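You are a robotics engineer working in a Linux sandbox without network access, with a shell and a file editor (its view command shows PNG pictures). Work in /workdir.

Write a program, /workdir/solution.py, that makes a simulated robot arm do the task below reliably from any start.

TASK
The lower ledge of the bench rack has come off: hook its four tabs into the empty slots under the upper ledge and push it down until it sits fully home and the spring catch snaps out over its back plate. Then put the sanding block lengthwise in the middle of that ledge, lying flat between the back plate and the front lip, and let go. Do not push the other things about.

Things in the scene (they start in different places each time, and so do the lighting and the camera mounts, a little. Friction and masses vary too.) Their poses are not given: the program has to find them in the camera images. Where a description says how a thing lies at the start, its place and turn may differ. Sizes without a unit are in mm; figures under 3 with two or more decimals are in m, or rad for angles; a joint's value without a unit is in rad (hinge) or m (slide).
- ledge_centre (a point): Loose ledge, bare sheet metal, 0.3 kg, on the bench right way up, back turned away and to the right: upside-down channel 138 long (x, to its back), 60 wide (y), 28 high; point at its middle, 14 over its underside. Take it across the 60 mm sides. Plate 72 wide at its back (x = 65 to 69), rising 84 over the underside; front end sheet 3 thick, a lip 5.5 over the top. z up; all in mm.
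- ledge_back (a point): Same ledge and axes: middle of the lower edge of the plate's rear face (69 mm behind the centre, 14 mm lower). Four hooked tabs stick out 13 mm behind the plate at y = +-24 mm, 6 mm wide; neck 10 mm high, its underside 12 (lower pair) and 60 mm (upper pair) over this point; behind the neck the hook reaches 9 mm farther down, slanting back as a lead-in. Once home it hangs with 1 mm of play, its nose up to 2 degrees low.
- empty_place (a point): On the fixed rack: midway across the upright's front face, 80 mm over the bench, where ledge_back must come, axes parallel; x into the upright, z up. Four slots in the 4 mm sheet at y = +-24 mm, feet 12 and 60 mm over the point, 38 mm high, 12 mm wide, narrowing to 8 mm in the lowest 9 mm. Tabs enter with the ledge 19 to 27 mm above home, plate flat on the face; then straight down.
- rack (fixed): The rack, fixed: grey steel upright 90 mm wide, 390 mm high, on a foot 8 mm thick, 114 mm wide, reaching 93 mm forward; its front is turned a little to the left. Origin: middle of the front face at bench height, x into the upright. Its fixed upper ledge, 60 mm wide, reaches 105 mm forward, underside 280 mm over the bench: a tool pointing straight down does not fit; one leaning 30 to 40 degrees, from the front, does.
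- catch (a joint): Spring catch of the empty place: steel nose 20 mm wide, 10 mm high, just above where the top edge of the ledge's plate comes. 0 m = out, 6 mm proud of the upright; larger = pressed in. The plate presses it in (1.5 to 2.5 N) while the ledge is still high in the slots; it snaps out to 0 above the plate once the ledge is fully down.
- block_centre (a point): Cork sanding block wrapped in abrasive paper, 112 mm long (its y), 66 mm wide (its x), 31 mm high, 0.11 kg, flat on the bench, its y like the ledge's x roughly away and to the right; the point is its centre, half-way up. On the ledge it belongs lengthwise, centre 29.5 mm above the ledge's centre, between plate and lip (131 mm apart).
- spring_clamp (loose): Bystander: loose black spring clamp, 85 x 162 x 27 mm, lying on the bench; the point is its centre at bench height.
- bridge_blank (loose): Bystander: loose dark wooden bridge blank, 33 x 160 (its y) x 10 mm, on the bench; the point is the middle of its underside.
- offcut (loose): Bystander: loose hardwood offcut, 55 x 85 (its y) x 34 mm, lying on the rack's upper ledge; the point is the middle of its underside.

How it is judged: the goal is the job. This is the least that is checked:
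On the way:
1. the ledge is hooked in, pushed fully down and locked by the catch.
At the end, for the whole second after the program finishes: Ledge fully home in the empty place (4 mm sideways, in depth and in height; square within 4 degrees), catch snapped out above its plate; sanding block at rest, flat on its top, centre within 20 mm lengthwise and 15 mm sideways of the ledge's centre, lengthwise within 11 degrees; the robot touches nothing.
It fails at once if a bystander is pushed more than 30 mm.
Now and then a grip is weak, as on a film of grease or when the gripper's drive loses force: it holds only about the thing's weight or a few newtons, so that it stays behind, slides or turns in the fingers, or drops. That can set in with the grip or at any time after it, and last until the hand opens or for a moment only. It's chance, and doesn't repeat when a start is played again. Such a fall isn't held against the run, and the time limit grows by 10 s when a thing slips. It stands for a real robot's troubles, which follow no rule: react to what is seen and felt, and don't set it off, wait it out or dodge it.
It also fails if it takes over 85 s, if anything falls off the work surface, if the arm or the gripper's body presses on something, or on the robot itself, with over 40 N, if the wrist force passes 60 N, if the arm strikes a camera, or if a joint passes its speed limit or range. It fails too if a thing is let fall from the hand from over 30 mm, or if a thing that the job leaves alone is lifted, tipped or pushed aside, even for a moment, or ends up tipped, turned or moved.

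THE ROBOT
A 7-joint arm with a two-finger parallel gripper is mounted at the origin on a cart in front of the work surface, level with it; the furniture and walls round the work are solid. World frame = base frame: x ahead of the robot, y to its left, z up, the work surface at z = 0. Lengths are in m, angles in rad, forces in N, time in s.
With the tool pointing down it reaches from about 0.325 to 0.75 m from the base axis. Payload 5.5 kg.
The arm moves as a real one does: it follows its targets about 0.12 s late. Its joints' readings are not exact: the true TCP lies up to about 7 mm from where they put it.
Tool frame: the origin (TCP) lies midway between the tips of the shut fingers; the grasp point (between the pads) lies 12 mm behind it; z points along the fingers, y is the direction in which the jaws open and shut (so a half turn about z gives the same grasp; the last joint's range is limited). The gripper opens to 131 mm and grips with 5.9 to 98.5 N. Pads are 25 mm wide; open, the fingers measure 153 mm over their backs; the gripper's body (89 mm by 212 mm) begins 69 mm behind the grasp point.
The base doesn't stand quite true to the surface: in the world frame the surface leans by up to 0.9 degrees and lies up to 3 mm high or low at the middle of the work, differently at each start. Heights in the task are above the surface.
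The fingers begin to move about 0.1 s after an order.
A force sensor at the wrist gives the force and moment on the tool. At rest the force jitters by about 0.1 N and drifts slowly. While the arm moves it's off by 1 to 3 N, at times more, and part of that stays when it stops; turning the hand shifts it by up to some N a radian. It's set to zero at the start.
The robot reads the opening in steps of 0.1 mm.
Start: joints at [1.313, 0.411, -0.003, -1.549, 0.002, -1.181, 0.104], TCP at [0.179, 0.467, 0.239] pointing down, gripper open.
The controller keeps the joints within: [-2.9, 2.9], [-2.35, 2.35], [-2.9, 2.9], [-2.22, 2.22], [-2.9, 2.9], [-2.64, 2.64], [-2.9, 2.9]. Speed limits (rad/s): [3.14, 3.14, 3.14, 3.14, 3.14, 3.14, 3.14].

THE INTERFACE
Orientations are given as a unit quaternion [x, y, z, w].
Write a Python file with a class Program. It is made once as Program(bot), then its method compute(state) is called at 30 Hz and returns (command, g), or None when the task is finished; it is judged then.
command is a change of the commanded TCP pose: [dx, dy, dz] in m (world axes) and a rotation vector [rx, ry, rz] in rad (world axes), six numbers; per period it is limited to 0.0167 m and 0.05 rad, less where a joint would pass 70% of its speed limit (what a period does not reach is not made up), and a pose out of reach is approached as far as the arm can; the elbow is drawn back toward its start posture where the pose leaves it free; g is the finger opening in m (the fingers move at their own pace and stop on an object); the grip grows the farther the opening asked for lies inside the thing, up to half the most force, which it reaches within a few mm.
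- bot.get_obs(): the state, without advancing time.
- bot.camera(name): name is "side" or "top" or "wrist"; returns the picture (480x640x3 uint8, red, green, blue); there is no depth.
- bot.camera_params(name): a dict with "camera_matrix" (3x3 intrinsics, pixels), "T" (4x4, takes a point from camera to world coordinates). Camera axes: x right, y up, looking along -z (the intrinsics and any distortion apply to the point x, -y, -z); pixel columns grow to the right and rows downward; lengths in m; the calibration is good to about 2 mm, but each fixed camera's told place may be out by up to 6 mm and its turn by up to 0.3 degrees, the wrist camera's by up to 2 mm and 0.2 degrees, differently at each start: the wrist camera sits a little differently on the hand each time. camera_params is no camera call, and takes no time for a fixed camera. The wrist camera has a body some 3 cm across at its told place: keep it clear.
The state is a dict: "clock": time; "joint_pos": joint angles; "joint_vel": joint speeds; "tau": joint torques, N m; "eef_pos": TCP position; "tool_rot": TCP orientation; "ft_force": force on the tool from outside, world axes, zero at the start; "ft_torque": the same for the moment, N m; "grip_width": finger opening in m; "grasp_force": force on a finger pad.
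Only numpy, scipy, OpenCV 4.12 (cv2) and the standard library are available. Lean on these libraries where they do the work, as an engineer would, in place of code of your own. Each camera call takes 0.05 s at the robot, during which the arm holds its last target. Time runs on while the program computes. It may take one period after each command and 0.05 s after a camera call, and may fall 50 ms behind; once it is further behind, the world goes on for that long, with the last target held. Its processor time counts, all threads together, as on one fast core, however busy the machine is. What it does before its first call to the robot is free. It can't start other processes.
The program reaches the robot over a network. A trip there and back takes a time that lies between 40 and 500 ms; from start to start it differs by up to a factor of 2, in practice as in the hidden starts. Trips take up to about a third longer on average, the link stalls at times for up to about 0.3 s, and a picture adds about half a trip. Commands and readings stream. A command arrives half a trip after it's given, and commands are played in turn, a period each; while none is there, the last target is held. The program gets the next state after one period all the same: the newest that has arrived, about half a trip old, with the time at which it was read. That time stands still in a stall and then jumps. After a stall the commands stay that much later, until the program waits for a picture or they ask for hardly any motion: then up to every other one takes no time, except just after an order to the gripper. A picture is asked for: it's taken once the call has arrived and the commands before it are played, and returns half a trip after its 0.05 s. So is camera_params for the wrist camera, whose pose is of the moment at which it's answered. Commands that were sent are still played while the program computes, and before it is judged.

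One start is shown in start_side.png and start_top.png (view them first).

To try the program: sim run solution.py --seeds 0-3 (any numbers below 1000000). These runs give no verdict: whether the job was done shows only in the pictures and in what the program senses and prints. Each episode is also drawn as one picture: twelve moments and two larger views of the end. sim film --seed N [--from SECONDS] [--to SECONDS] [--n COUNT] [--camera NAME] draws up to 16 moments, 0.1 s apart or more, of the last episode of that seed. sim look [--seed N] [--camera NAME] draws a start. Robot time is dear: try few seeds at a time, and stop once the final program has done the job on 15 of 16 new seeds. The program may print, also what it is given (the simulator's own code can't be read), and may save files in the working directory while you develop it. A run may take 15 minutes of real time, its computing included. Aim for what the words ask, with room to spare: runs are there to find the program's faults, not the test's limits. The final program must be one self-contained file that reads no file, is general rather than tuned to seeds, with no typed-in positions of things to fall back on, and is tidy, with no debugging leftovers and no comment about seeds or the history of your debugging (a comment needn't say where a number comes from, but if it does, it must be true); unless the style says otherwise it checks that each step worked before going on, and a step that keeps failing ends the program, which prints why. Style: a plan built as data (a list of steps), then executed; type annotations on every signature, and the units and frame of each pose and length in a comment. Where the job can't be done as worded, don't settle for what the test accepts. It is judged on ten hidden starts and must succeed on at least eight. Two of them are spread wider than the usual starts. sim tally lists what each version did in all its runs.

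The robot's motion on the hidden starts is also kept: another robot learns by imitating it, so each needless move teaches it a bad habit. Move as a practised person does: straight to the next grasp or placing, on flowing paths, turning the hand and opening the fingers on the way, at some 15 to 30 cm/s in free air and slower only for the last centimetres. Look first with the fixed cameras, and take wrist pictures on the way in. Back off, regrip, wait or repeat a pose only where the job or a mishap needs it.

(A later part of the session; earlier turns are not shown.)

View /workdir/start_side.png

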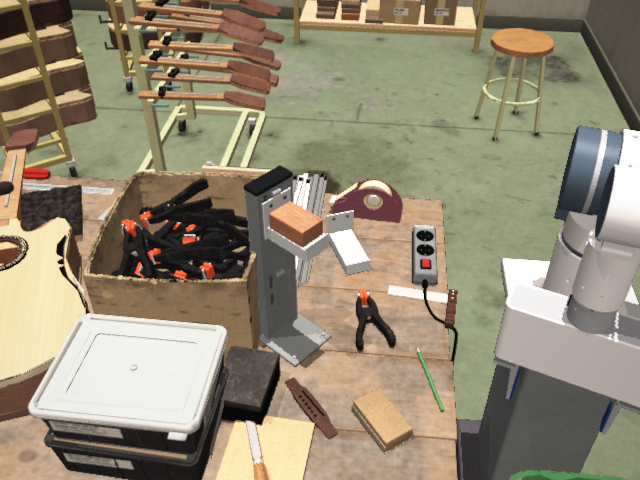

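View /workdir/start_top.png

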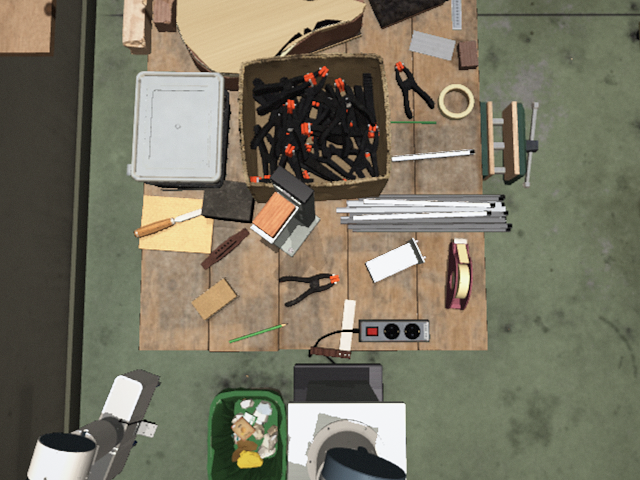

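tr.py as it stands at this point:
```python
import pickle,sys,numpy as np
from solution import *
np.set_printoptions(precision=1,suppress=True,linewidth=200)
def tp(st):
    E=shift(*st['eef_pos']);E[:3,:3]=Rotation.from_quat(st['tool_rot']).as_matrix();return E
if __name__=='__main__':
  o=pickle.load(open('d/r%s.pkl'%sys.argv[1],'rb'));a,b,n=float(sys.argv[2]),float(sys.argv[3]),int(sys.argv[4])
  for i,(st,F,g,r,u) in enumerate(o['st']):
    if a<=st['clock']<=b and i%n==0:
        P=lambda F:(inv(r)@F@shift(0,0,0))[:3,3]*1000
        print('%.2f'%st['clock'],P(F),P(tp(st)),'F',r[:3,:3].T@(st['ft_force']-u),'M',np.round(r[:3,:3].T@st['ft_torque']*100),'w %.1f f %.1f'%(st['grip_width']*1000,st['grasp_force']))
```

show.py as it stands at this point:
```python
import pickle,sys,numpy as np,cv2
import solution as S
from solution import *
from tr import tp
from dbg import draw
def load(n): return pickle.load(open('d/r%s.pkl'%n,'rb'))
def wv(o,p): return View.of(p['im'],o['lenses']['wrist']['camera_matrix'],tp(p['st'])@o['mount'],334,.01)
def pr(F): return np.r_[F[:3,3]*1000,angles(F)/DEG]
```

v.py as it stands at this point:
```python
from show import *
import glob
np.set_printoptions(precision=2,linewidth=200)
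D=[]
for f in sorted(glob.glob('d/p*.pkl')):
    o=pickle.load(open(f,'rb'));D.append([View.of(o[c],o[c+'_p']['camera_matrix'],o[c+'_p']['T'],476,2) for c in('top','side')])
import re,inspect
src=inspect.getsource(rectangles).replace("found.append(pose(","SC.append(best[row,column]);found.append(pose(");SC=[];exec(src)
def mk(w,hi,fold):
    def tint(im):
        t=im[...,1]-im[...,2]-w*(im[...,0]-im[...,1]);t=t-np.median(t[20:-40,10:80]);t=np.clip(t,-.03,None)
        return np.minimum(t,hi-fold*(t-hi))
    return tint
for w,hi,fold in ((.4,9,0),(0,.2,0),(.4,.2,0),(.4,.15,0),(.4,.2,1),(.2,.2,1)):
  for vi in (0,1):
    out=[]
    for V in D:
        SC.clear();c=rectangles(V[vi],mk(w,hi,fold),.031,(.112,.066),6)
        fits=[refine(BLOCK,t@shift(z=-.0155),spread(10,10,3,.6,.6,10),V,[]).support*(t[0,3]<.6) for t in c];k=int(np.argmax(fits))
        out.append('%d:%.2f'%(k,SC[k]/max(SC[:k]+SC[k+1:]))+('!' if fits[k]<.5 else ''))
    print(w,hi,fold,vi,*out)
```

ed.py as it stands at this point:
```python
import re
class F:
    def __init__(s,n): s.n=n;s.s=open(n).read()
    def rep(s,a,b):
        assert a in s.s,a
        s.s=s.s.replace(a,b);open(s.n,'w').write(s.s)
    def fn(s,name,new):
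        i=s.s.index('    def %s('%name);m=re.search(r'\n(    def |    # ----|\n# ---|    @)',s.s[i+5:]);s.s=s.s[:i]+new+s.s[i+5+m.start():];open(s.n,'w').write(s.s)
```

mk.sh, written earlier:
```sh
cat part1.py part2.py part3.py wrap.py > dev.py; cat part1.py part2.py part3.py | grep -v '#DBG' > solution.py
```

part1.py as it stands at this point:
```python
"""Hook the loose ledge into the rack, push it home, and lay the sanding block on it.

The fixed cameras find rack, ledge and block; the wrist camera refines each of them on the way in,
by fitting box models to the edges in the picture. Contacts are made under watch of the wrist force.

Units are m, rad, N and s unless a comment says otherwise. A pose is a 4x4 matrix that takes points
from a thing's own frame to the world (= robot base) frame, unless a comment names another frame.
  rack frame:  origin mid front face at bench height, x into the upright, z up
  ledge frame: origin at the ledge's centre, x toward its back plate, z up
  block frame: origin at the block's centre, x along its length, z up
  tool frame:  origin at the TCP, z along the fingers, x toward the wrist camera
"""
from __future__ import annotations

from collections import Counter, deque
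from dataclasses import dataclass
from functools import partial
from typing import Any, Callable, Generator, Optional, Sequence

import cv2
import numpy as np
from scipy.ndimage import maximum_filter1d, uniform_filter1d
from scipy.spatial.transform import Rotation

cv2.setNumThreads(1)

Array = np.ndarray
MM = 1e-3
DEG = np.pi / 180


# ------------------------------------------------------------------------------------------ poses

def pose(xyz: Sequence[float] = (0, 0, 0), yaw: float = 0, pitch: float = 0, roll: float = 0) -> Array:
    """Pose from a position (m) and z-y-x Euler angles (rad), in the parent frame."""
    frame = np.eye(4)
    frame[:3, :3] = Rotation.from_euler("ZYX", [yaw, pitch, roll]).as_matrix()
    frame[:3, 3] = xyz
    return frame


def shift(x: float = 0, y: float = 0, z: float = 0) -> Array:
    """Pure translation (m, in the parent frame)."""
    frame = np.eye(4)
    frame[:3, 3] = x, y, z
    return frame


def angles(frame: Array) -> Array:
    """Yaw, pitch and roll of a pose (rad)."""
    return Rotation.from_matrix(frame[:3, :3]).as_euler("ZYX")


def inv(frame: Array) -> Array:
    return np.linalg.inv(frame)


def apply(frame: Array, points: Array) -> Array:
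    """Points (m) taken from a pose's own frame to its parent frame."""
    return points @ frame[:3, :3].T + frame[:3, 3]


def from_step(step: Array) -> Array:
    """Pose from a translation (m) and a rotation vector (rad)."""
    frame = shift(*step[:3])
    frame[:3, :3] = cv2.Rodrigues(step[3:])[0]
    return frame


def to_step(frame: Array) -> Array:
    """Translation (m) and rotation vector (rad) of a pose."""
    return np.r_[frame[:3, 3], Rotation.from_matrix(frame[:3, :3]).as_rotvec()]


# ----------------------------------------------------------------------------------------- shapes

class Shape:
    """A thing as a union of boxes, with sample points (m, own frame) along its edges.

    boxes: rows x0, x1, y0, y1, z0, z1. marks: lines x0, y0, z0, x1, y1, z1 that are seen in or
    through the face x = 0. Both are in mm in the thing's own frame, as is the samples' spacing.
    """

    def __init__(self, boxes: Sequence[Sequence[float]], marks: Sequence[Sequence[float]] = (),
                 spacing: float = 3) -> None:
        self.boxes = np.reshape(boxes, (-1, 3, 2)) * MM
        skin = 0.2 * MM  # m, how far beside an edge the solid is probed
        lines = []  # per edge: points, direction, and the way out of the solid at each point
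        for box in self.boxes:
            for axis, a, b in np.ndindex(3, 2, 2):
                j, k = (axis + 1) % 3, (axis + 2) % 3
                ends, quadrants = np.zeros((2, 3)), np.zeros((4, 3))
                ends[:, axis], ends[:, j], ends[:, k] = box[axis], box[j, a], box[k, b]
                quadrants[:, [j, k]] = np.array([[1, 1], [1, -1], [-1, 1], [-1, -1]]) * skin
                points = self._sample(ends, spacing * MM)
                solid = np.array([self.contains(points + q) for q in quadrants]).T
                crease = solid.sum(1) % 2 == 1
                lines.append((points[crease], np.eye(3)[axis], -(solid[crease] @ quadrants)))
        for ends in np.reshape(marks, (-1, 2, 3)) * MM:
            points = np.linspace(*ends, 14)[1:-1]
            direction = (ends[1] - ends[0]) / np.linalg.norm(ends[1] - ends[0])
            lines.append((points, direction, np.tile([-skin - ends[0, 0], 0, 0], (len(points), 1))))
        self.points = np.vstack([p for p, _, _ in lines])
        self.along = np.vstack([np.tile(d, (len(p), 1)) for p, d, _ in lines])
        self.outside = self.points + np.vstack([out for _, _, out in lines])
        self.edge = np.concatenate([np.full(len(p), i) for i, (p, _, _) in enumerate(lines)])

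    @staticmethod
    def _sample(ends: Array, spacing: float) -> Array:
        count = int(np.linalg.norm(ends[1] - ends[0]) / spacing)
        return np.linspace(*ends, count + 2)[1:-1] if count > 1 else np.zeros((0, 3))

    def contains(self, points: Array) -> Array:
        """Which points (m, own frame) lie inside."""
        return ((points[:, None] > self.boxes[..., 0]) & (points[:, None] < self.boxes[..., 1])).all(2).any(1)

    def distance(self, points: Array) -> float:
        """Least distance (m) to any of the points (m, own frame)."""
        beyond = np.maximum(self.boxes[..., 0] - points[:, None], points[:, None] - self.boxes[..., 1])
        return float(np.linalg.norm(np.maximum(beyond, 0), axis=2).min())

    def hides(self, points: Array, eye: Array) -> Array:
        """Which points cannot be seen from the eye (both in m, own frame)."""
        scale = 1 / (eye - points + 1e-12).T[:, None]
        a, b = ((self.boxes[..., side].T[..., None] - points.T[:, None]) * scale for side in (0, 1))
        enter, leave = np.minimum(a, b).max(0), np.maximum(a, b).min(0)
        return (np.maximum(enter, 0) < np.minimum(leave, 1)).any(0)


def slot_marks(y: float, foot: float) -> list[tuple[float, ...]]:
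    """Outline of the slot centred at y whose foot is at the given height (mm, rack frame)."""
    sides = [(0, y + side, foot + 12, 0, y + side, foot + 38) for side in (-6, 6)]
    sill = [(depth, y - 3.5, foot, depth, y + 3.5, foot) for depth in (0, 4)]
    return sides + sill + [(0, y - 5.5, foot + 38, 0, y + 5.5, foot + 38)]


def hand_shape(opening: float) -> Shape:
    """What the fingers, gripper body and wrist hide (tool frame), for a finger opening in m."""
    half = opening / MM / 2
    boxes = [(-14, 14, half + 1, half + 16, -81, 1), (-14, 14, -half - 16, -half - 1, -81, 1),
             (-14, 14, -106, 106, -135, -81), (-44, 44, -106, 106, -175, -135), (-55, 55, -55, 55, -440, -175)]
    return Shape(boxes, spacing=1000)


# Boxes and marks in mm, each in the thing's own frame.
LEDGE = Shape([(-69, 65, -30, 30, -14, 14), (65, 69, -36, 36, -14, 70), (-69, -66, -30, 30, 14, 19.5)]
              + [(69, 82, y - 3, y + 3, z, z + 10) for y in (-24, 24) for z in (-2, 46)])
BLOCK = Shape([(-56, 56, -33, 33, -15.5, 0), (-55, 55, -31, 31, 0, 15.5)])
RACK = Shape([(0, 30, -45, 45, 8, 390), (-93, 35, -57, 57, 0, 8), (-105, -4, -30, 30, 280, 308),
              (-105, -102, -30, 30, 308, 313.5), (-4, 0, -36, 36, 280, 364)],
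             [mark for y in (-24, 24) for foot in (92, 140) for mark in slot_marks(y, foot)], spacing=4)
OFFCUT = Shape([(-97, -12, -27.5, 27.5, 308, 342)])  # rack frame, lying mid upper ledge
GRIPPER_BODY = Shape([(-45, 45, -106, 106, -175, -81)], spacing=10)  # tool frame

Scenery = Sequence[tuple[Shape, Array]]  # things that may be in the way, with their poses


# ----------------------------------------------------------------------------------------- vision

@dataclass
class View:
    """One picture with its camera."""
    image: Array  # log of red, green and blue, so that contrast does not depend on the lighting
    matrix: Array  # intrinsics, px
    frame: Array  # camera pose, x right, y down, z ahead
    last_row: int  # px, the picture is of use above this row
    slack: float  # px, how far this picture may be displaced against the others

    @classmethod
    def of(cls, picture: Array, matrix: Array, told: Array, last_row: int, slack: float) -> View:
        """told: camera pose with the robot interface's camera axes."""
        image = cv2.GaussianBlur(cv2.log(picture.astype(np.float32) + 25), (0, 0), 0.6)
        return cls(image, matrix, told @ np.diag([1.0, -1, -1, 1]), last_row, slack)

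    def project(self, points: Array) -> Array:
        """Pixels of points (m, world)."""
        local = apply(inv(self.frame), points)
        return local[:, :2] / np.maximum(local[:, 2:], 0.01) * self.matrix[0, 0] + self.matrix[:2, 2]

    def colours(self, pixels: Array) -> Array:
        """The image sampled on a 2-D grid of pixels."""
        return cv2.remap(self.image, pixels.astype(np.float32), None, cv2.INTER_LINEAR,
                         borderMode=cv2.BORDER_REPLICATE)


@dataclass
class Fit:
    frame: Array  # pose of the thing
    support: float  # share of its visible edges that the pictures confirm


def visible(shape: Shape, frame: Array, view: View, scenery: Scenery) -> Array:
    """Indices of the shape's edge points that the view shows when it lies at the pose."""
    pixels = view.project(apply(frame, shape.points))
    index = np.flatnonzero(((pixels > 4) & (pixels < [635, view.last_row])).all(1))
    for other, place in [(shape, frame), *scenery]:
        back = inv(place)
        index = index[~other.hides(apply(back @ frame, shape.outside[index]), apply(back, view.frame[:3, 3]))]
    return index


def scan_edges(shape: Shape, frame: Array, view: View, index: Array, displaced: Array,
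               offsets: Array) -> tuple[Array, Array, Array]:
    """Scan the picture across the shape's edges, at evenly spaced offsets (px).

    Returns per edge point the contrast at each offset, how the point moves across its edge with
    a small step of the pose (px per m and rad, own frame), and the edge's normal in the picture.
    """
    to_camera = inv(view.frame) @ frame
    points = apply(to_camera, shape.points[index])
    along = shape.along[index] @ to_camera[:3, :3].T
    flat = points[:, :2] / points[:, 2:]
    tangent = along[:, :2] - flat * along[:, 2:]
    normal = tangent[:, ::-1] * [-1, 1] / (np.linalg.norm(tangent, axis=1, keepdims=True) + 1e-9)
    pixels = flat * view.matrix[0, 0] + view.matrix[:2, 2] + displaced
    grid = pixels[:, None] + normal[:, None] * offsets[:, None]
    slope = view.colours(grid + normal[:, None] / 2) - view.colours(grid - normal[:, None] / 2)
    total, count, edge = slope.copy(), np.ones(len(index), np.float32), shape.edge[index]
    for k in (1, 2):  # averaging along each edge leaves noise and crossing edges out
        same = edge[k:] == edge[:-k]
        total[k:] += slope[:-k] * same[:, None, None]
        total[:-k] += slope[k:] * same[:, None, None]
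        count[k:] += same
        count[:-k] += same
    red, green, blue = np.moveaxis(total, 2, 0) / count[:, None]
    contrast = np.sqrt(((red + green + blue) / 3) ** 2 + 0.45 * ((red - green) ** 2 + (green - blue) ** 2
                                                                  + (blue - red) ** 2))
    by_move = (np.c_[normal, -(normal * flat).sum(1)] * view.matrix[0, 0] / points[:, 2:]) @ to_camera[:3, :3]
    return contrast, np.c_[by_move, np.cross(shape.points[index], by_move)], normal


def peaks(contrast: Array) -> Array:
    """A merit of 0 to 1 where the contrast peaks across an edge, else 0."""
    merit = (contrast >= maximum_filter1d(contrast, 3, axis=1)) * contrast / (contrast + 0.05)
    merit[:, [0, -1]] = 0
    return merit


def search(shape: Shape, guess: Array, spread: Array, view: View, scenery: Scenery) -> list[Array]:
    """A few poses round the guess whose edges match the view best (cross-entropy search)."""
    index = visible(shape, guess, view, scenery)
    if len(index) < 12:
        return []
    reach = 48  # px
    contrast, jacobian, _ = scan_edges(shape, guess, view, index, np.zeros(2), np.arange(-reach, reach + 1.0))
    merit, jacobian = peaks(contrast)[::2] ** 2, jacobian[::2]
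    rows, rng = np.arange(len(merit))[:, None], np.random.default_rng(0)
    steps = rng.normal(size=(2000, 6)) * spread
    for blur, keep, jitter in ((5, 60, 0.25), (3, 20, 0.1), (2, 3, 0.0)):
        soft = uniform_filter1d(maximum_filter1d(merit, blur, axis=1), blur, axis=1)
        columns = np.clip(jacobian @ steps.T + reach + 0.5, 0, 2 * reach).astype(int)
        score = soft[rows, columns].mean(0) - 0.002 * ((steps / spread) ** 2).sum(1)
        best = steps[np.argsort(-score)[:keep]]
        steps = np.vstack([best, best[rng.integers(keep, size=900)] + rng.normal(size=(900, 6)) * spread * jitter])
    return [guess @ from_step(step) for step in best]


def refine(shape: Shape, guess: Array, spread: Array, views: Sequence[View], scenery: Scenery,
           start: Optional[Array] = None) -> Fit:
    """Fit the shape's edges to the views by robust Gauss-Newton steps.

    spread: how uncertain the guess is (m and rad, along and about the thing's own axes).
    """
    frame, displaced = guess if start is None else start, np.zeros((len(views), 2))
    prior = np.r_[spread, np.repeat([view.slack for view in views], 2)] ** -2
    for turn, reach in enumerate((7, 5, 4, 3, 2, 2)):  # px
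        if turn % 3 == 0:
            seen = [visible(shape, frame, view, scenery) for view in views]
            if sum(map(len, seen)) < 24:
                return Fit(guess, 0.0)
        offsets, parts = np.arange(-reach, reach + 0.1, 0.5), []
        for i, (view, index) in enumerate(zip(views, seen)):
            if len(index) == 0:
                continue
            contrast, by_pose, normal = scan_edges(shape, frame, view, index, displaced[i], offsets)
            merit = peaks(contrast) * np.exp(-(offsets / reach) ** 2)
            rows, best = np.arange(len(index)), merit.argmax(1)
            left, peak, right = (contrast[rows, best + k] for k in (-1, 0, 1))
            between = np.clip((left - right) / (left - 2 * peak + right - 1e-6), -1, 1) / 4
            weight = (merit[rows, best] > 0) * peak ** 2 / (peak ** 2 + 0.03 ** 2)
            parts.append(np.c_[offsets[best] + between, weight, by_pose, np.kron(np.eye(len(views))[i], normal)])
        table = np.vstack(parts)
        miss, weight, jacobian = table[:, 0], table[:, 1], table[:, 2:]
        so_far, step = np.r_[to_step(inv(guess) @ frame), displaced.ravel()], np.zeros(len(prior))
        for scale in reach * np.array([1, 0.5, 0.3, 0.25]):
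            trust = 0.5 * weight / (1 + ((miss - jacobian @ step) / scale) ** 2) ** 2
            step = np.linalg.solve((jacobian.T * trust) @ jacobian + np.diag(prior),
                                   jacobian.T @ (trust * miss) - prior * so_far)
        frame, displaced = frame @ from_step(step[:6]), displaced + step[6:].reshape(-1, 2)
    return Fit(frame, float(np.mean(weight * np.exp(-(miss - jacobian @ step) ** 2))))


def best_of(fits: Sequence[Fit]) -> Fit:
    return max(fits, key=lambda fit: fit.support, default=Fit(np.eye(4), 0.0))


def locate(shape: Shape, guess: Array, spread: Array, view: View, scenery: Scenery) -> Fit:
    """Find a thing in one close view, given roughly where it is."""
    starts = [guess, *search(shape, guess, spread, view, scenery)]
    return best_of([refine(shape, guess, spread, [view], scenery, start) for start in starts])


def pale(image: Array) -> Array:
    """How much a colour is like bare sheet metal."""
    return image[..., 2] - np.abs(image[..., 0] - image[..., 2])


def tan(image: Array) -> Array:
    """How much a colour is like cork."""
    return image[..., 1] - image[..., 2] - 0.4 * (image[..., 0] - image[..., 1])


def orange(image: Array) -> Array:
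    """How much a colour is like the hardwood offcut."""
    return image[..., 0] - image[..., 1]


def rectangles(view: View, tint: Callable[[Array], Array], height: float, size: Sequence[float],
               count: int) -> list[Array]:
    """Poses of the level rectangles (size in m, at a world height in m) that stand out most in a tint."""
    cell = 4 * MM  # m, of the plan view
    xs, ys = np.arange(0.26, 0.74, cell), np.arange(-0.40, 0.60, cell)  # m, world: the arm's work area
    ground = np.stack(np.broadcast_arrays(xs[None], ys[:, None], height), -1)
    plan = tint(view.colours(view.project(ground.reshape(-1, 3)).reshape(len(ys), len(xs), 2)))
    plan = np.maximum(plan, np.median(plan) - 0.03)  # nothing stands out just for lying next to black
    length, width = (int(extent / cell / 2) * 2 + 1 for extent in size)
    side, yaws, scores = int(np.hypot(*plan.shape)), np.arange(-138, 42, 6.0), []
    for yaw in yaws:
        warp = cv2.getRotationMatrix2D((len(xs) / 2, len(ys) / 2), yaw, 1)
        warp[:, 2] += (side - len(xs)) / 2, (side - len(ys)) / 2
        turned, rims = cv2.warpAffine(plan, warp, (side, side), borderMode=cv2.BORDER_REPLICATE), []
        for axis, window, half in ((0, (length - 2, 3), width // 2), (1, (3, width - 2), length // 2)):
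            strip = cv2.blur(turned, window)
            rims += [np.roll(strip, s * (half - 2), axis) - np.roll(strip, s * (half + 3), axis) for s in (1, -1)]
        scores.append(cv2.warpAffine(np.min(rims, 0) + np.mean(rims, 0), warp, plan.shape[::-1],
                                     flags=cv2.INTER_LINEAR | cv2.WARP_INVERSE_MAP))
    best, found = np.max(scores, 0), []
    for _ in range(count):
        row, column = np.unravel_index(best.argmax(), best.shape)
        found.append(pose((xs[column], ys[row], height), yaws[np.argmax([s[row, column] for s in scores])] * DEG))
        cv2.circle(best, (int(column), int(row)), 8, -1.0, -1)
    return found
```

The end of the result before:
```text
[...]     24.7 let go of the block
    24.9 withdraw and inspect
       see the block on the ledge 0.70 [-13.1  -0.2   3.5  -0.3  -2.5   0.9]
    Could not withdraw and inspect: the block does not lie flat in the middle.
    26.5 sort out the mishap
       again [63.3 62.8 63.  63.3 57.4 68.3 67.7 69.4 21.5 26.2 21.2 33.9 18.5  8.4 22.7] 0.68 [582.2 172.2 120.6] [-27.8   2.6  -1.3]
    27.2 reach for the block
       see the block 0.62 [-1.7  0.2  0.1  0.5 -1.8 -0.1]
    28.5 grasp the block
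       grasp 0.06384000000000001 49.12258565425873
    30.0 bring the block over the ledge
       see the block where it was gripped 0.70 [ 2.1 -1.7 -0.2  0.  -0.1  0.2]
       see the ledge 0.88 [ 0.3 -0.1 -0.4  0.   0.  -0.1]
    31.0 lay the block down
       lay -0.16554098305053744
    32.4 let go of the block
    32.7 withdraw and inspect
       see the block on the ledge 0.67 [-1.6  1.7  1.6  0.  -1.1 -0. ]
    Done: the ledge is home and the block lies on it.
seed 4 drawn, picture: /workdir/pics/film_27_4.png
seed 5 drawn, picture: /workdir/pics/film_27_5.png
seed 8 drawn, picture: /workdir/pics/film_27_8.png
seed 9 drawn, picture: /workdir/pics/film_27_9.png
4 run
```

```bash
cd /workdir; sim film --seed 4 --from 6.7 --to 9 --n 12 --camera side; sim film --seed 5 --from 6.3 --to 13.5 --n 16 --camera side; sim film --seed 8 --from 6.3 --to 17.1 --n 16 --camera side; python3 tr.py 85548 21 25.6 4
```

View /workdir/pics/film_27_4.png

View /workdir/pics/film_27_8.png

```text
picture: /workdir/pics/part_2_4.png
picture: /workdir/pics/part_3_5.png
picture: /workdir/pics/part_4_8.png
21.00 [-90.7   1.5 113.7] [-92.8   1.5 113.7] F [-2.5 -0.   0.1] M [ -4. 161.  -3.] w 59.9 f 49.1
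21.13 [-89.7   1.5 113.7] [-91.7   1.5 113.8] F [-4.3  0.1  0.9] M [ -1. 196.  -4.] w 59.9 f 49.1
21.27 [-91.7   1.5 113.4] [-91.6   1.8 113.2] F [-11.6   0.1   2.8] M [-12. 293. -39.] w 59.9 f 49.0
21.40 [-91.7   1.5 110.7] [-91.6   1.9 112.5] F [-15.4   1.5   3. ] M [ 11. 353. -19.] w 59.9 f 49.0
21.53 [-91.7   1.5 106.7] [-91.6   1.8 112.7] F [-10.5   1.9   1.7] M [ 21. 281.   5.] w 59.9 f 49.1
21.67 [-91.7   1.5 103.2] [-91.6   1.3 110.5] F [-10.3   0.8   2.4] M [  4. 266. -14.] w 59.9 f 49.1
21.80 [-91.7   1.5 101.2] [-91.6   0.7 106.5] F [-9.   0.9  2.1] M [ -2. 250. -16.] w 59.9 f 49.1
21.93 [-91.7   1.5  99.6] [-91.6   1.  103. ] F [-8.3  1.4  2.5] M [  7. 219.   3.] w 59.9 f 49.1
22.07 [-91.7   1.5  98. ] [-91.7   1.5 101.1] F [-9.2  1.5  4.3] M [  6. 197.   7.] w 59.9 f 49.1
22.20 [-91.7   1.5  96.4] [-91.7   1.8 100.1] F [-11.3   1.6   8. ] M [ -9. 166. -11.] w 59.9 f 49.1
22.33 [-91.7   1.5  94.8] [-91.6   2.3  99. ] F [-13.5   2.   12.2] M [-11. 140. -10.] w 59.7 f 49.2
22.47 [-91.1   1.1  94. ] [-90.7   1.2  95.7] F [-16.5   0.6  18. ] M [-12. 116. -15.] w 59.7 f 49.2
22.90 [-91.1   1.1  94. ] [-91.8   1.   94.4] F [-0.1  5.7 -0.7] M [ 73. 138. 121.] w 59.7 f 49.3
23.03 [-91.1   1.1  94. ] [-92.    1.   94.5] F [ 1.4  6.2 -1.1] M [ 82. 121. 135.] w 59.7 f 49.3
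24.25 [-92.5   1.3  95.8] [-92.5   1.3  96.1] F [-0.7  5.4 -1.7] M [ 74. 169. 120.] w 59.7 f 49.3
24.38 [-92.5   1.3  94.5] [-92.5   1.3  96.1] F [-0.4  5.2 -1.6] M [ 73. 159. 119.] w 59.7 f 49.3
24.52 [-92.5   1.3  92.9] [-92.5   1.6  96.8] F [-2.4  4.  -1.7] M [ 55. 187.  95.] w 59.7 f 49.3
24.65 [-92.5   1.3  91.3] [-92.    1.5  96.6] F [-2.2  5.   0.9] M [ 65. 129. 110.] w 59.7 f 49.3
24.78 [-92.5   1.3  89.7] [-91.9   1.3  94.7] F [-1.2  6.7  0.9] M [ 90. 110. 143.] w 59.7 f 49.3
24.92 [-92.5   1.3  88.1] [-91.5   1.4  93.5] F [-2.   6.2  3.8] M [ 75.  55. 133.] w 59.7 f 49.3
25.05 [-92.5   1.3  86.5] [-91.    1.5  92.6] F [-3.   5.6  7.2] M [ 67.  -3. 120.] w 59.7 f 49.3
25.18 [-92.5   1.3  91.7] [-90.9   1.7  91.5] F [-10.    4.3  15.8] M [37. 33. 68.] w 59.7 f 49.2
```

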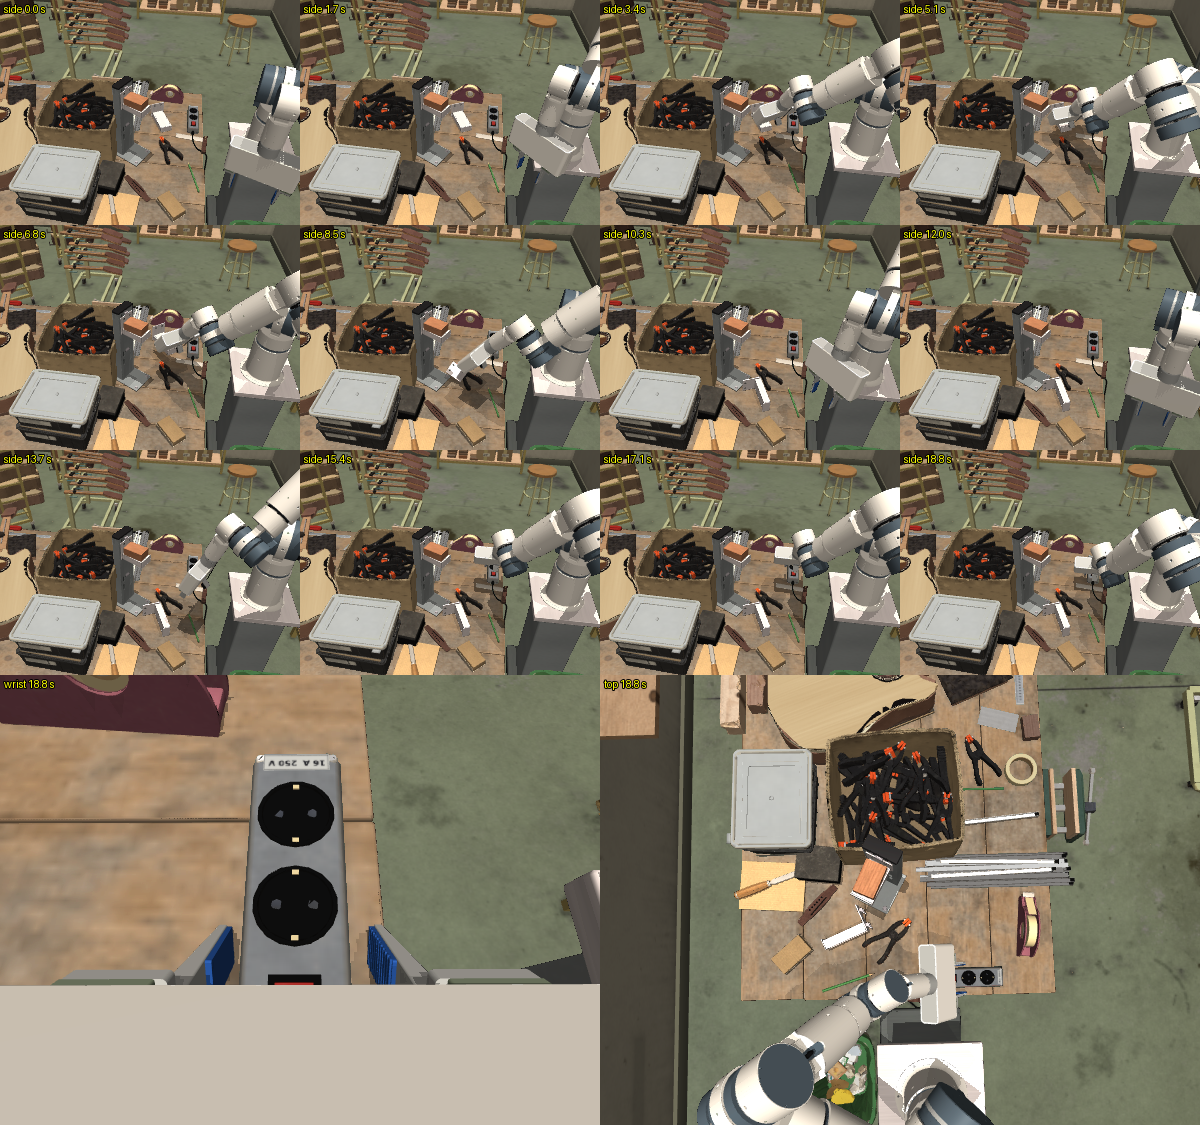

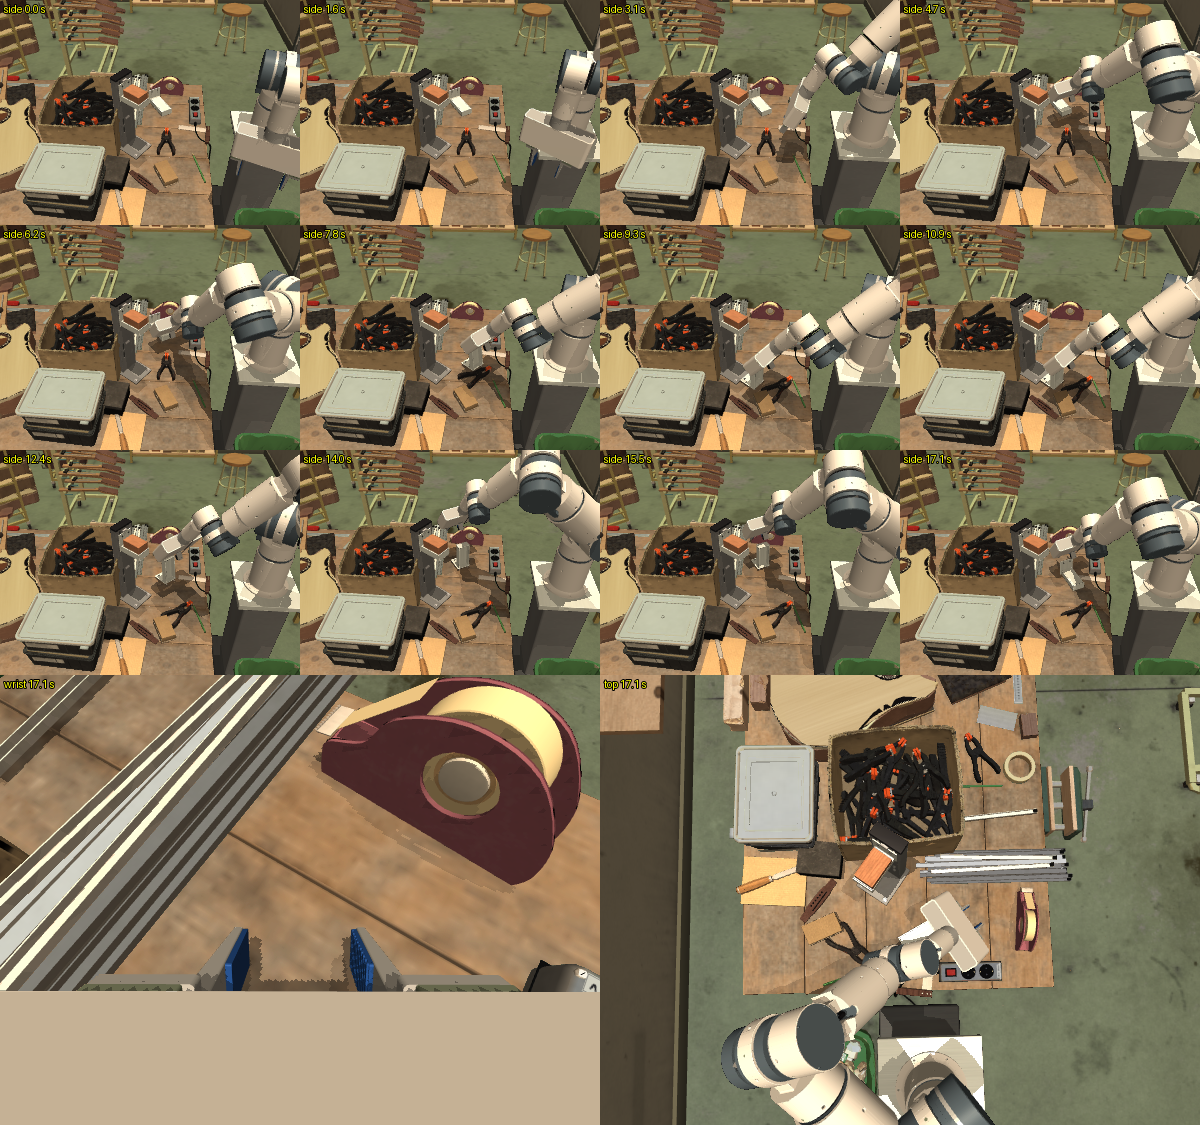

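```bash
cd /workdir; cat > v.py <<'E'
from show import *
np.set_printoptions(precision=1)
o=load(85548);W=[p for p in o['pics'] if p['cam']=='wrist'];ims=[]
print([round(p['st']['clock'],1) for p in W])
ks=[k for k,p in enumerate(W) if 18<p['st']['clock']<25.6 and abs(p['st']['clock']-23.6)>.35]
for k in ks:
    p=W[k];v=wv(o,p);H=[(hand_shape(.06),tp(p['st']))];n=W[k+1];L=(LEDGE,tp(p['st'])@inv(n['l'][1]))
    ims.append(draw(S,p['im'],v,[(RACK,n['rack']),L],H,zoom=3,crop=(210,430,0,340)))
cv2.imwrite('a.png',np.hstack(ims))
ims=[]
for n in (85548,10476,63060,22039):
    o=load(n);W=[p for p in o['pics'] if p['cam']=='wrist'];p=[p for p in W if .083<p['st']['grip_width']<.087 and p['st']['eef_pos'][2]<.1][0]
    ims.append(cv2.resize(p['im'][160:340,260:380,::-1],None,fx=4,fy=4,interpolation=cv2.INTER_CUBIC))
    ims.append(cv2.resize(W[-1]['im'][140:320,260:380,::-1],None,fx=4,fy=4,interpolation=cv2.INTER_CUBIC))
cv2.imwrite('b.png',np.vstack([np.hstack(ims[::2]),np.hstack(ims[1::2])]))
E
python3 v.py
```

View /workdir/a.png

View /workdir/b.png

```text
[3.8, 7.5, 13.7, 15.2, 18.5, 22.7, 23.8, 25.5, 28.5, 32.8, 36.2]
```

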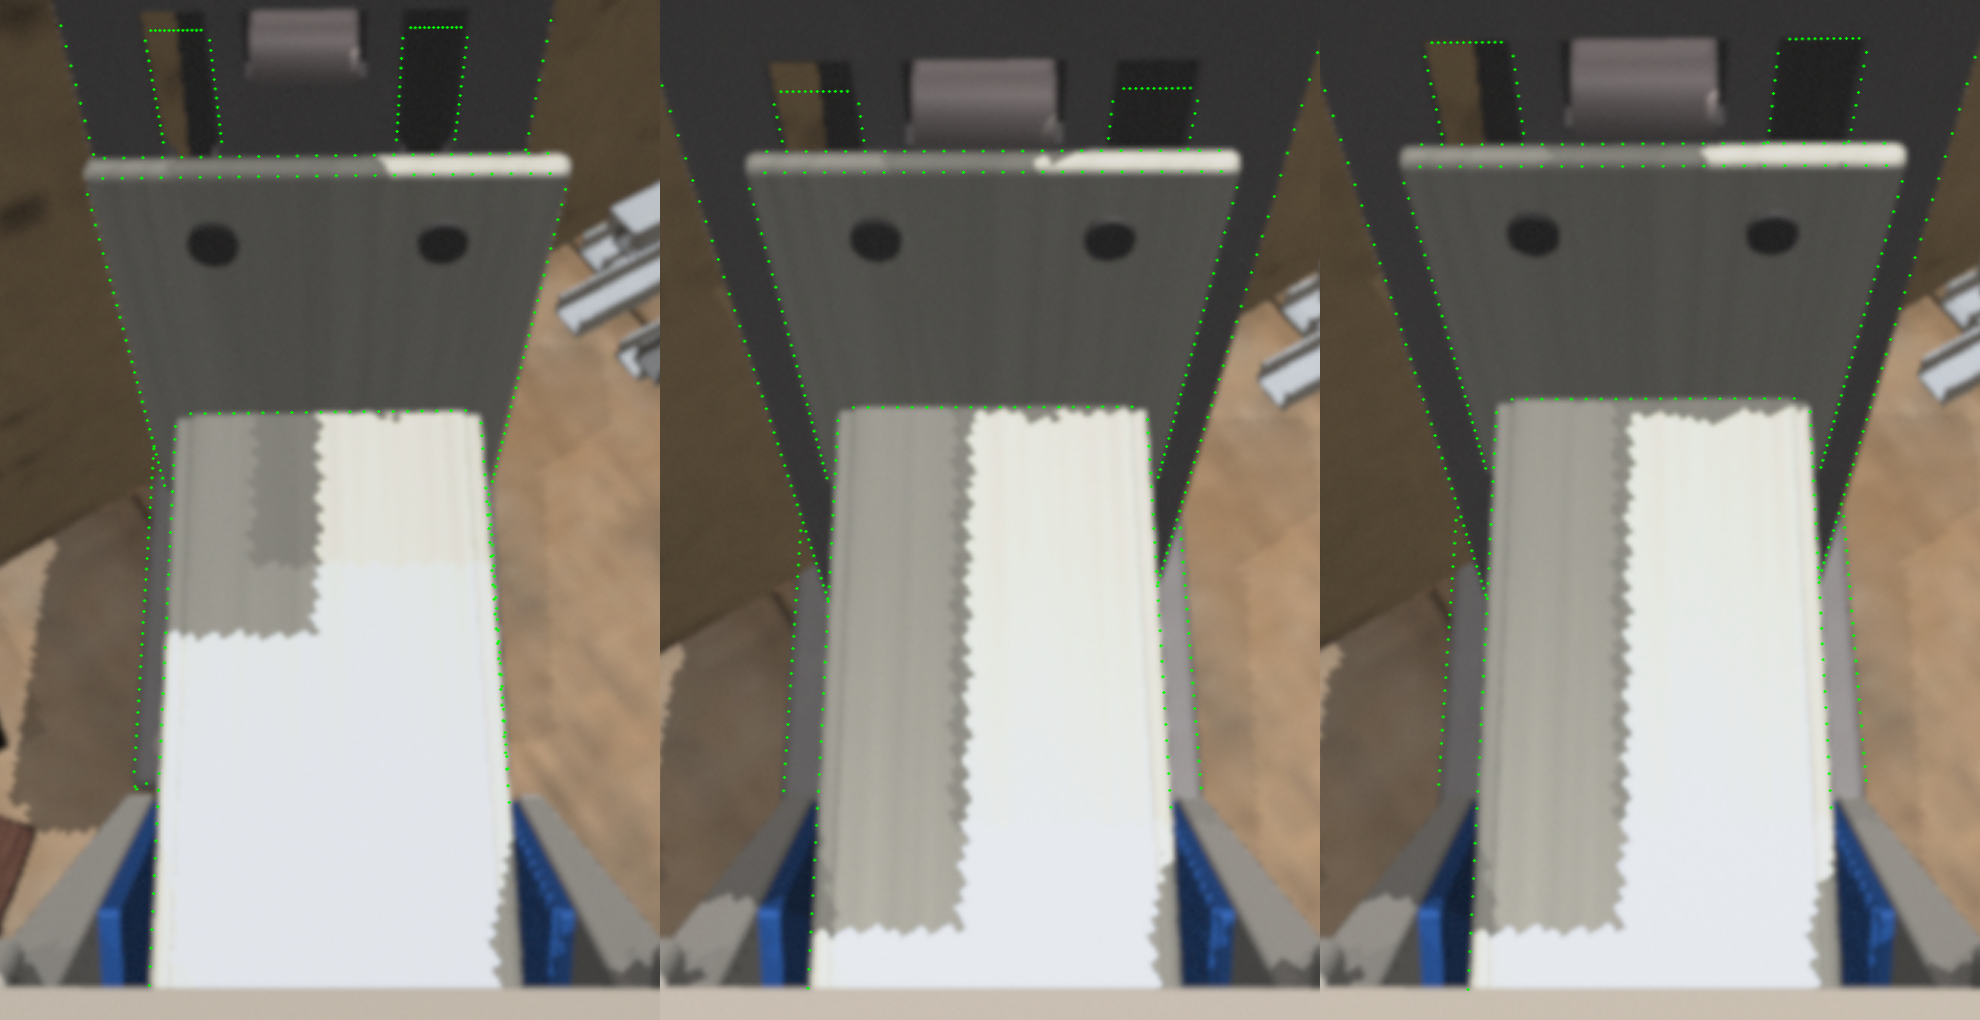

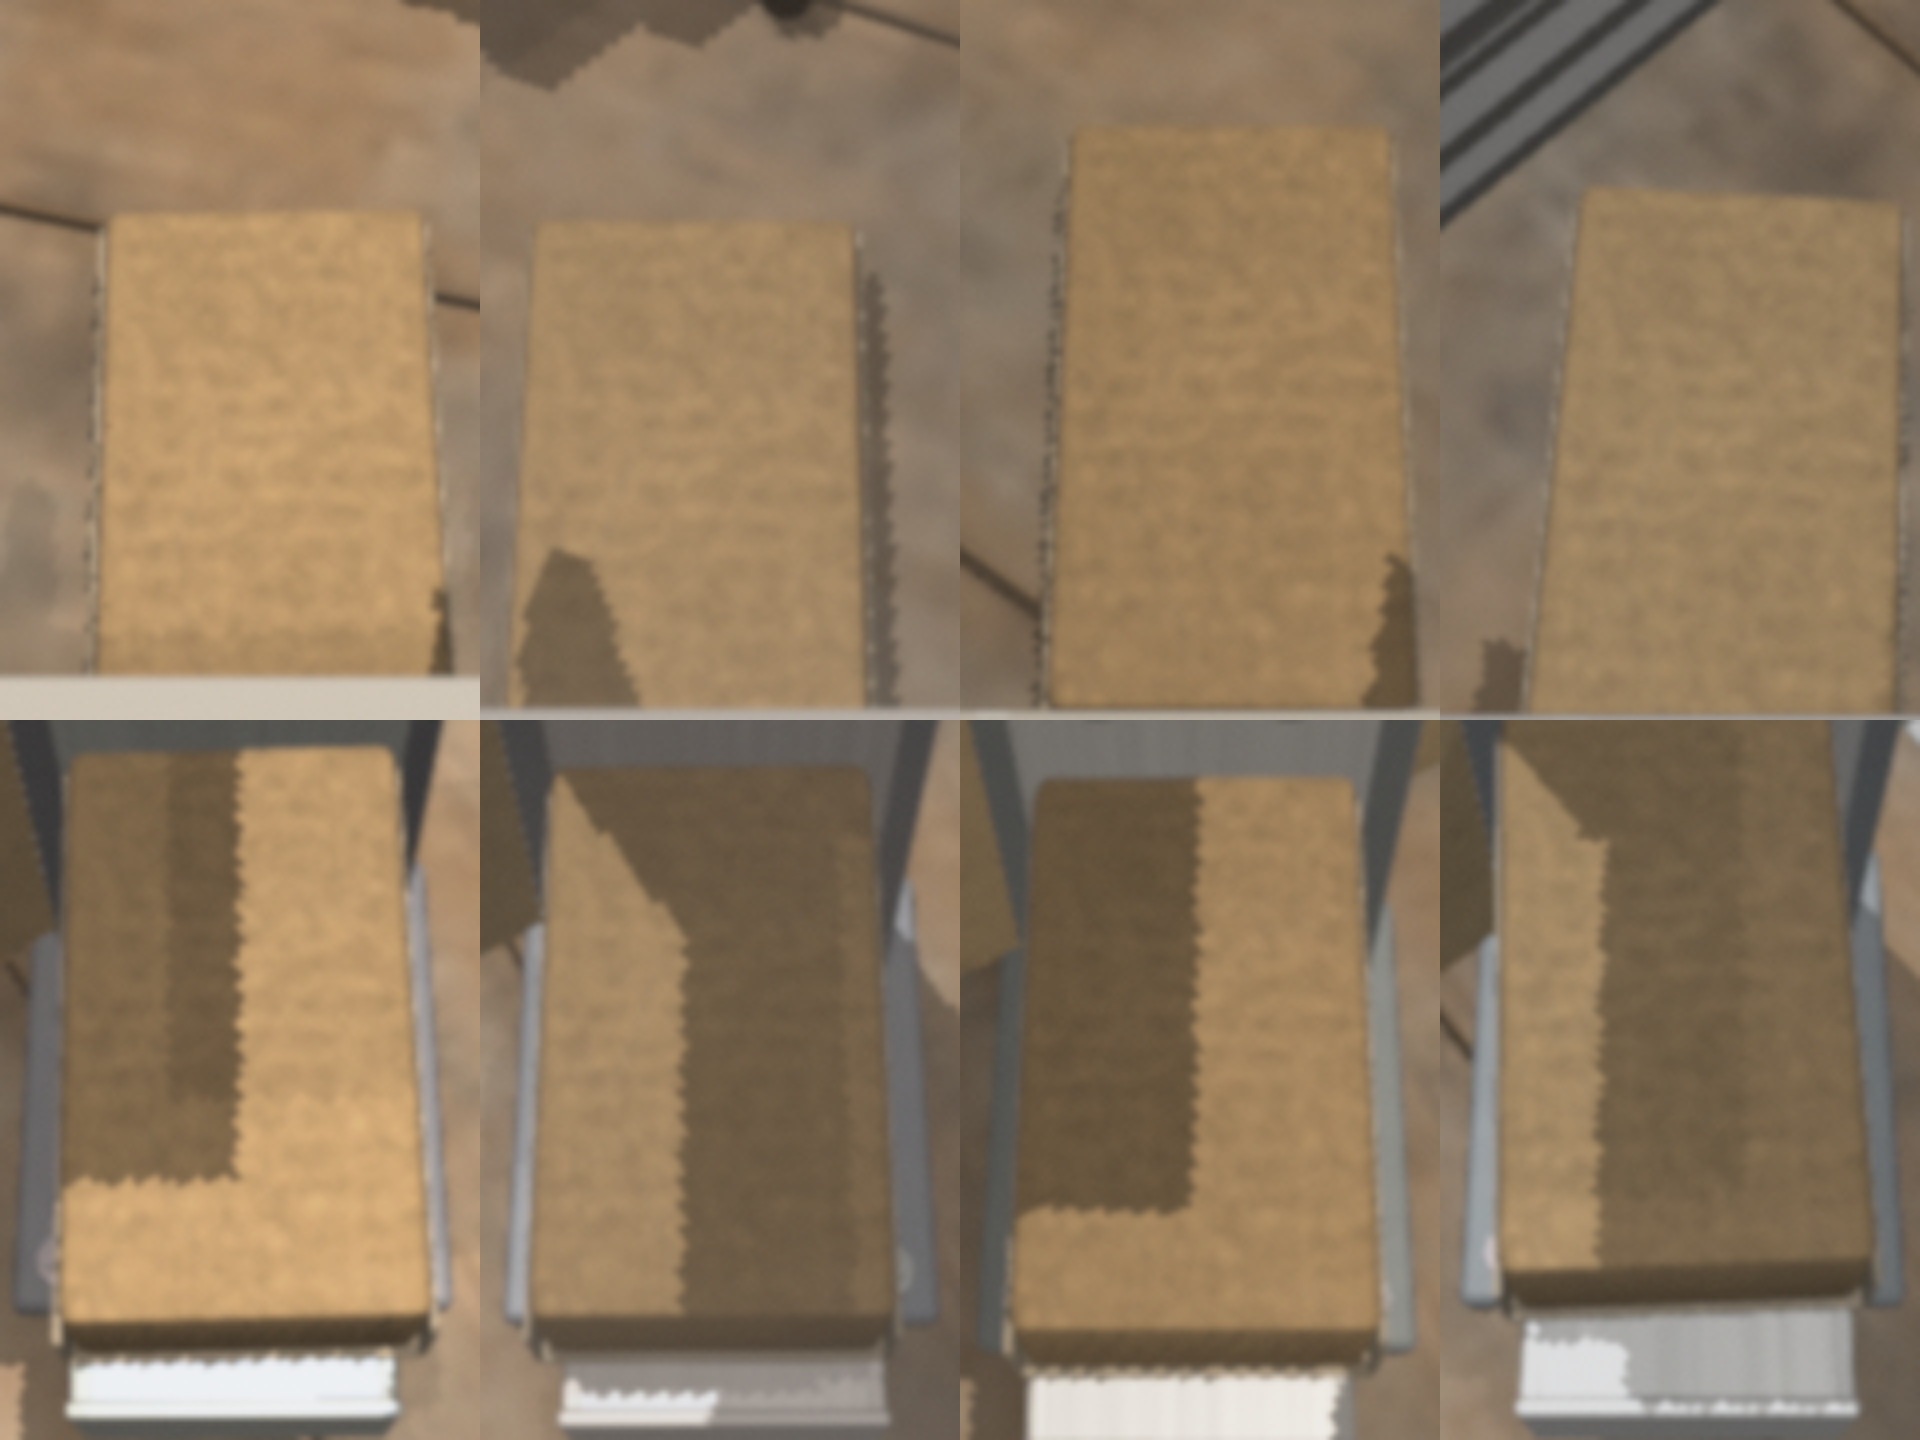

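```bash
cd /workdir; python3 - <<'E'
from ed import F
f=F('part1.py')
f.rep('''def visible(shape: Shape, frame: Array, view: View, scenery: Scenery) -> Array:
    """Indices of the shape's edge points that the view shows when it lies at the pose."""''','''def visible(shape: Shape, frame: Array, view: View, scenery: Scenery, border: float = 3) -> Array:
    """Indices of the shape's edge points that the view shows, inside a border (px), at the pose."""''')
f.rep("(pixels > 4) & (pixels < [635, view.last_row])","(pixels > border) & (pixels < [639 - border, view.last_row])")
f.rep("    index = visible(shape, guess, view, scenery)\n    if len(index) < 12","    index = visible(shape, guess, view, scenery, border=-20)\n    if len(index) < 12")
i=f.s.index("    steps = rng.normal(size=(2000");j=f.s.index("def refine(")
f.rep(f.s[i:j],'''
    def ranked(steps: Array, blur: int) -> Array:
        soft = uniform_filter1d(maximum_filter1d(merit, blur, axis=1), blur, axis=1)
        columns = np.clip(jacobian @ steps.T + reach + 0.5, 0, 2 * reach).astype(int)
        return steps[np.argsort(0.002 * ((steps / spread) ** 2).sum(1) - soft[rows, columns].mean(0))]

    steps = rng.normal(size=(2000, 6)) * spread
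    for blur, keep, jitter in ((5, 60, 0.25), (3, 20, 0.1)):
        best = ranked(steps, blur)[:keep]
        steps = np.vstack([best, best[rng.integers(keep, size=900)] + rng.normal(size=(900, 6)) * spread * jitter])
    best = ranked(steps, 2)[:2]
    slides = np.kron(np.diag(spread)[:3], np.linspace(-3, 3, 61)[:, None])  # catch the few edges across an axis
    return [guess @ from_step(ranked(step + slides, 3)[0]) for step in best]


''')
f.rep('''    starts = [guess, *search(shape, guess, spread, view, scenery)]
    return best_of([refine(shape, guess, spread, [view], scenery, start) for start in starts])''','''    best = refine(shape, guess, spread, [view], scenery)
    for _ in range(2):
        starts = search(shape, best.frame if best.support > 0.55 else guess, spread, view, scenery)
        best = best_of([best, *(refine(shape, guess, spread, [view], scenery, start) for start in starts)])
    return best''')
f.rep('''             [mark for y in (-24, 24) for foot in (92, 140) for mark in slot_marks(y, foot)], spacing=4)''','''             [mark for y in (-24, 24) for foot in (92, 140) for mark in slot_marks(y, foot)]
             + [(0, y, 178, 0, y + 9, 178) for y in (-9, 0)], spacing=4)  # the slots, and the top of the catch''')
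f.rep("(-55, 55, -31, 31, 0, 15.5)","(-54.5, 54.5, -30.6, 30.6, 0, 15.5)")
E
sh mk.sh; cat > ev.py <<'E'
from show import *
import glob,time
np.set_printoptions(precision=1,linewidth=200,suppress=True)
rng=np.random.default_rng(0)
for f in sorted(glob.glob('d/r*.pkl')):
    o=load(f[3:-4]);W=[p for p in o['pics'] if p['cam']=='wrist'];print(f);last=None
    for k,p in enumerate(W):
        E=tp(p['st']);v=wv(o,p);w=p['st']['grip_width'];H=[(hand_shape(w),E)]
        if p['rack'] is None: continue
        x,y,z=(inv(p['rack'])@E)[:3,3]
        if abs(w-.06)<.001 and abs(y)<.02 and x>-.16:
            L=locate(LEDGE,E@inv(p['l'][1]),spread(4,1.5,4,.5,3,.7),v,H+[(RACK,p['rack'])])
            if L.support<.5: continue
            t=time.process_time();ref=o['st'][-1][3]
            R=[locate(RACK,ref@from_step(rng.normal(size=6)*spread(4,4,3,.4,.4,.5)*(1 if x<-.12 else .4)),spread(6,6,4,.5,.5,1) if x<-.12 else spread(2,2,3,.3,.3,.4),v,H+[(LEDGE,L.frame)]) for _ in range(6)]
            off=np.array([(inv(r.frame)@L.frame@PLATE_FOOT-HOME@PLATE_FOOT)[:3,3]*1e3 for r in R]);last=R[0].frame
            print('  rack',(inv(ref)@R[0].frame)[:3,3]*1e3,'off',np.median(off,0),'ptp',np.ptp(off,axis=0),'sup %.2f'%min(r.support for r in R),'%.0fms'%((time.process_time()-t)/6*1e3))
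        elif .083<w<.087 and z<.1 and last is not None:
            b=locate(BLOCK,p['b'][0],spread(8,8,3,.6,.6,2),v,H);print('  block over plane %.1f'%((inv(last)@b.frame)[2,3]*1e3-15.5),'ledge over plane %.1f'%((inv(last)@W[1]['l'][0])[2,3]*1e3-14),'%.2f'%b.support,'tilt',angles(last)[1:]/DEG)
E
OMP_NUM_THREADS=1 python3 ev.py
```

```text
d/r10476.pkl
  rack [1.5 0.1 0.1] off [-54.9  -6.1  21.1] ptp [1.4 0.3 3.7] sup 0.67 44ms
  rack [ 0.2 -0.   0.6] off [ 1.  -0.8 -1.5] ptp [0.3 0.2 0.4] sup 0.65 49ms
  block over plane -2.0 ledge over plane -3.1 0.63 tilt [ 0.3 -1.2]
d/r22039.pkl
  rack [ 2.6 -0.4 -1.3] off [-56.8   4.4  30.4] ptp [0.7 0.2 3.5] sup 0.55 44ms
  rack [-0.4  0.1  0.2] off [ 1.  -1.  -1.8] ptp [0.4 0.1 0.2] sup 0.69 49ms
  block over plane -7.0 ledge over plane 0.0 0.72 tilt [ 0.5 -0.7]
d/r23556.pkl
  rack [ 2.7 -1.6 -7.2] off [-56.3   2.1  33. ] ptp [1.8 0.9 8.8] sup 0.46 45ms
  rack [ 0.1 -0.1  0.1] off [ 0.4 -0.7  0.9] ptp [0.3 0.1 0.2] sup 0.71 50ms
  block over plane -4.3 ledge over plane -0.8 0.65 tilt [-0.1  0.2]
d/r37720.pkl
  rack [ -1.3   4.8 -10.9] off [-59.4   0.9  17.8] ptp [ 2.2  3.9 11.2] sup 0.41 57ms
  rack [-0.1  0.6  1.7] off [ 0.6 -0.7  1.3] ptp [0.5 0.1 0.2] sup 0.73 51ms
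  block over plane -2.7 ledge over plane 2.6 0.60 tilt [-0.4  0.1]
d/r4617.pkl
  rack [ 0.1 -3.9 -9.1] off [-55.2   2.2  32.7] ptp [1.6 0.6 6.9] sup 0.43 47ms
  rack [0.1 0.1 0.2] off [-0.1 -0.7  1.4] ptp [0.2 0.2 0.1] sup 0.70 53ms
  block over plane 0.2 ledge over plane 0.1 0.66 tilt [-0.7  0.1]
  block over plane -6.4 ledge over plane 0.1 0.70 tilt [-0.7  0.1]
d/r49010.pkl
  rack [2.2 2.2 1.5] off [-58.5  -2.5  27.6] ptp [2.9 0.9 7.6] sup 0.45 52ms
  rack [ 4.2 -1.7 -2.5] off [-12.    3.2  25.9] ptp [4.  1.  1.5] sup 0.72 49ms
  rack [ 5.2 -0.6  0.2] off [-59.6   3.2  24.3] ptp [2.9 1.  4.6] sup 0.67 51ms
  rack [-0.  -0.   0.3] off [ 1.  -1.3 -1.3] ptp [0.4 0.1 0.4] sup 0.72 59ms
  block over plane -2.6 ledge over plane -4.4 0.67 tilt [ 0.3 -0.9]
d/r63060.pkl
  rack [ 3.   0.8 -2.1] off [-56.7  -1.8  26.6] ptp [3.3 0.4 1.2] sup 0.62 47ms
  rack [-0.2  0.1  0.2] off [ 0.7  0.1 -1. ] ptp [0.3 0.2 0.2] sup 0.68 55ms
  block over plane -2.9 ledge over plane -3.4 0.61 tilt [ 0.9 -0.5]
d/r68632.pkl
  rack [-0.1 -0.3  0. ] off [-59.1  -5.9  24.5] ptp [ 3.2  0.4 11.1] sup 0.47 52ms
  rack [ 0.4 -0.1  0.4] off [ 0.4 -0.9  1.1] ptp [0.4 0.2 0.2] sup 0.71 53ms
  block over plane 0.5 ledge over plane -3.8 0.69 tilt [ 0. -1.]
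d/r85548.pkl
  rack [-0.7 -2.5 -3.5] off [-53.6  -3.4  30.3] ptp [1.6 0.5 4.5] sup 0.57 45ms
  rack [-0.2 -0.2 -0.1] off [-0.1 -0.7  1.6] ptp [0.3 0.1 0.3] sup 0.70 52ms
  rack [-0.2  0.2 -0.4] off [-1.8 -0.8  3.7] ptp [0.2 0.3 0.2] sup 0.68 48ms
  rack [0.2 0.1 0.3] off [ 0.4 -0.8  1.8] ptp [0.2 0.2 0.3] sup 0.67 48ms
  block over plane -4.0 ledge over plane 0.3 0.61 tilt [0.2 0.1]
```

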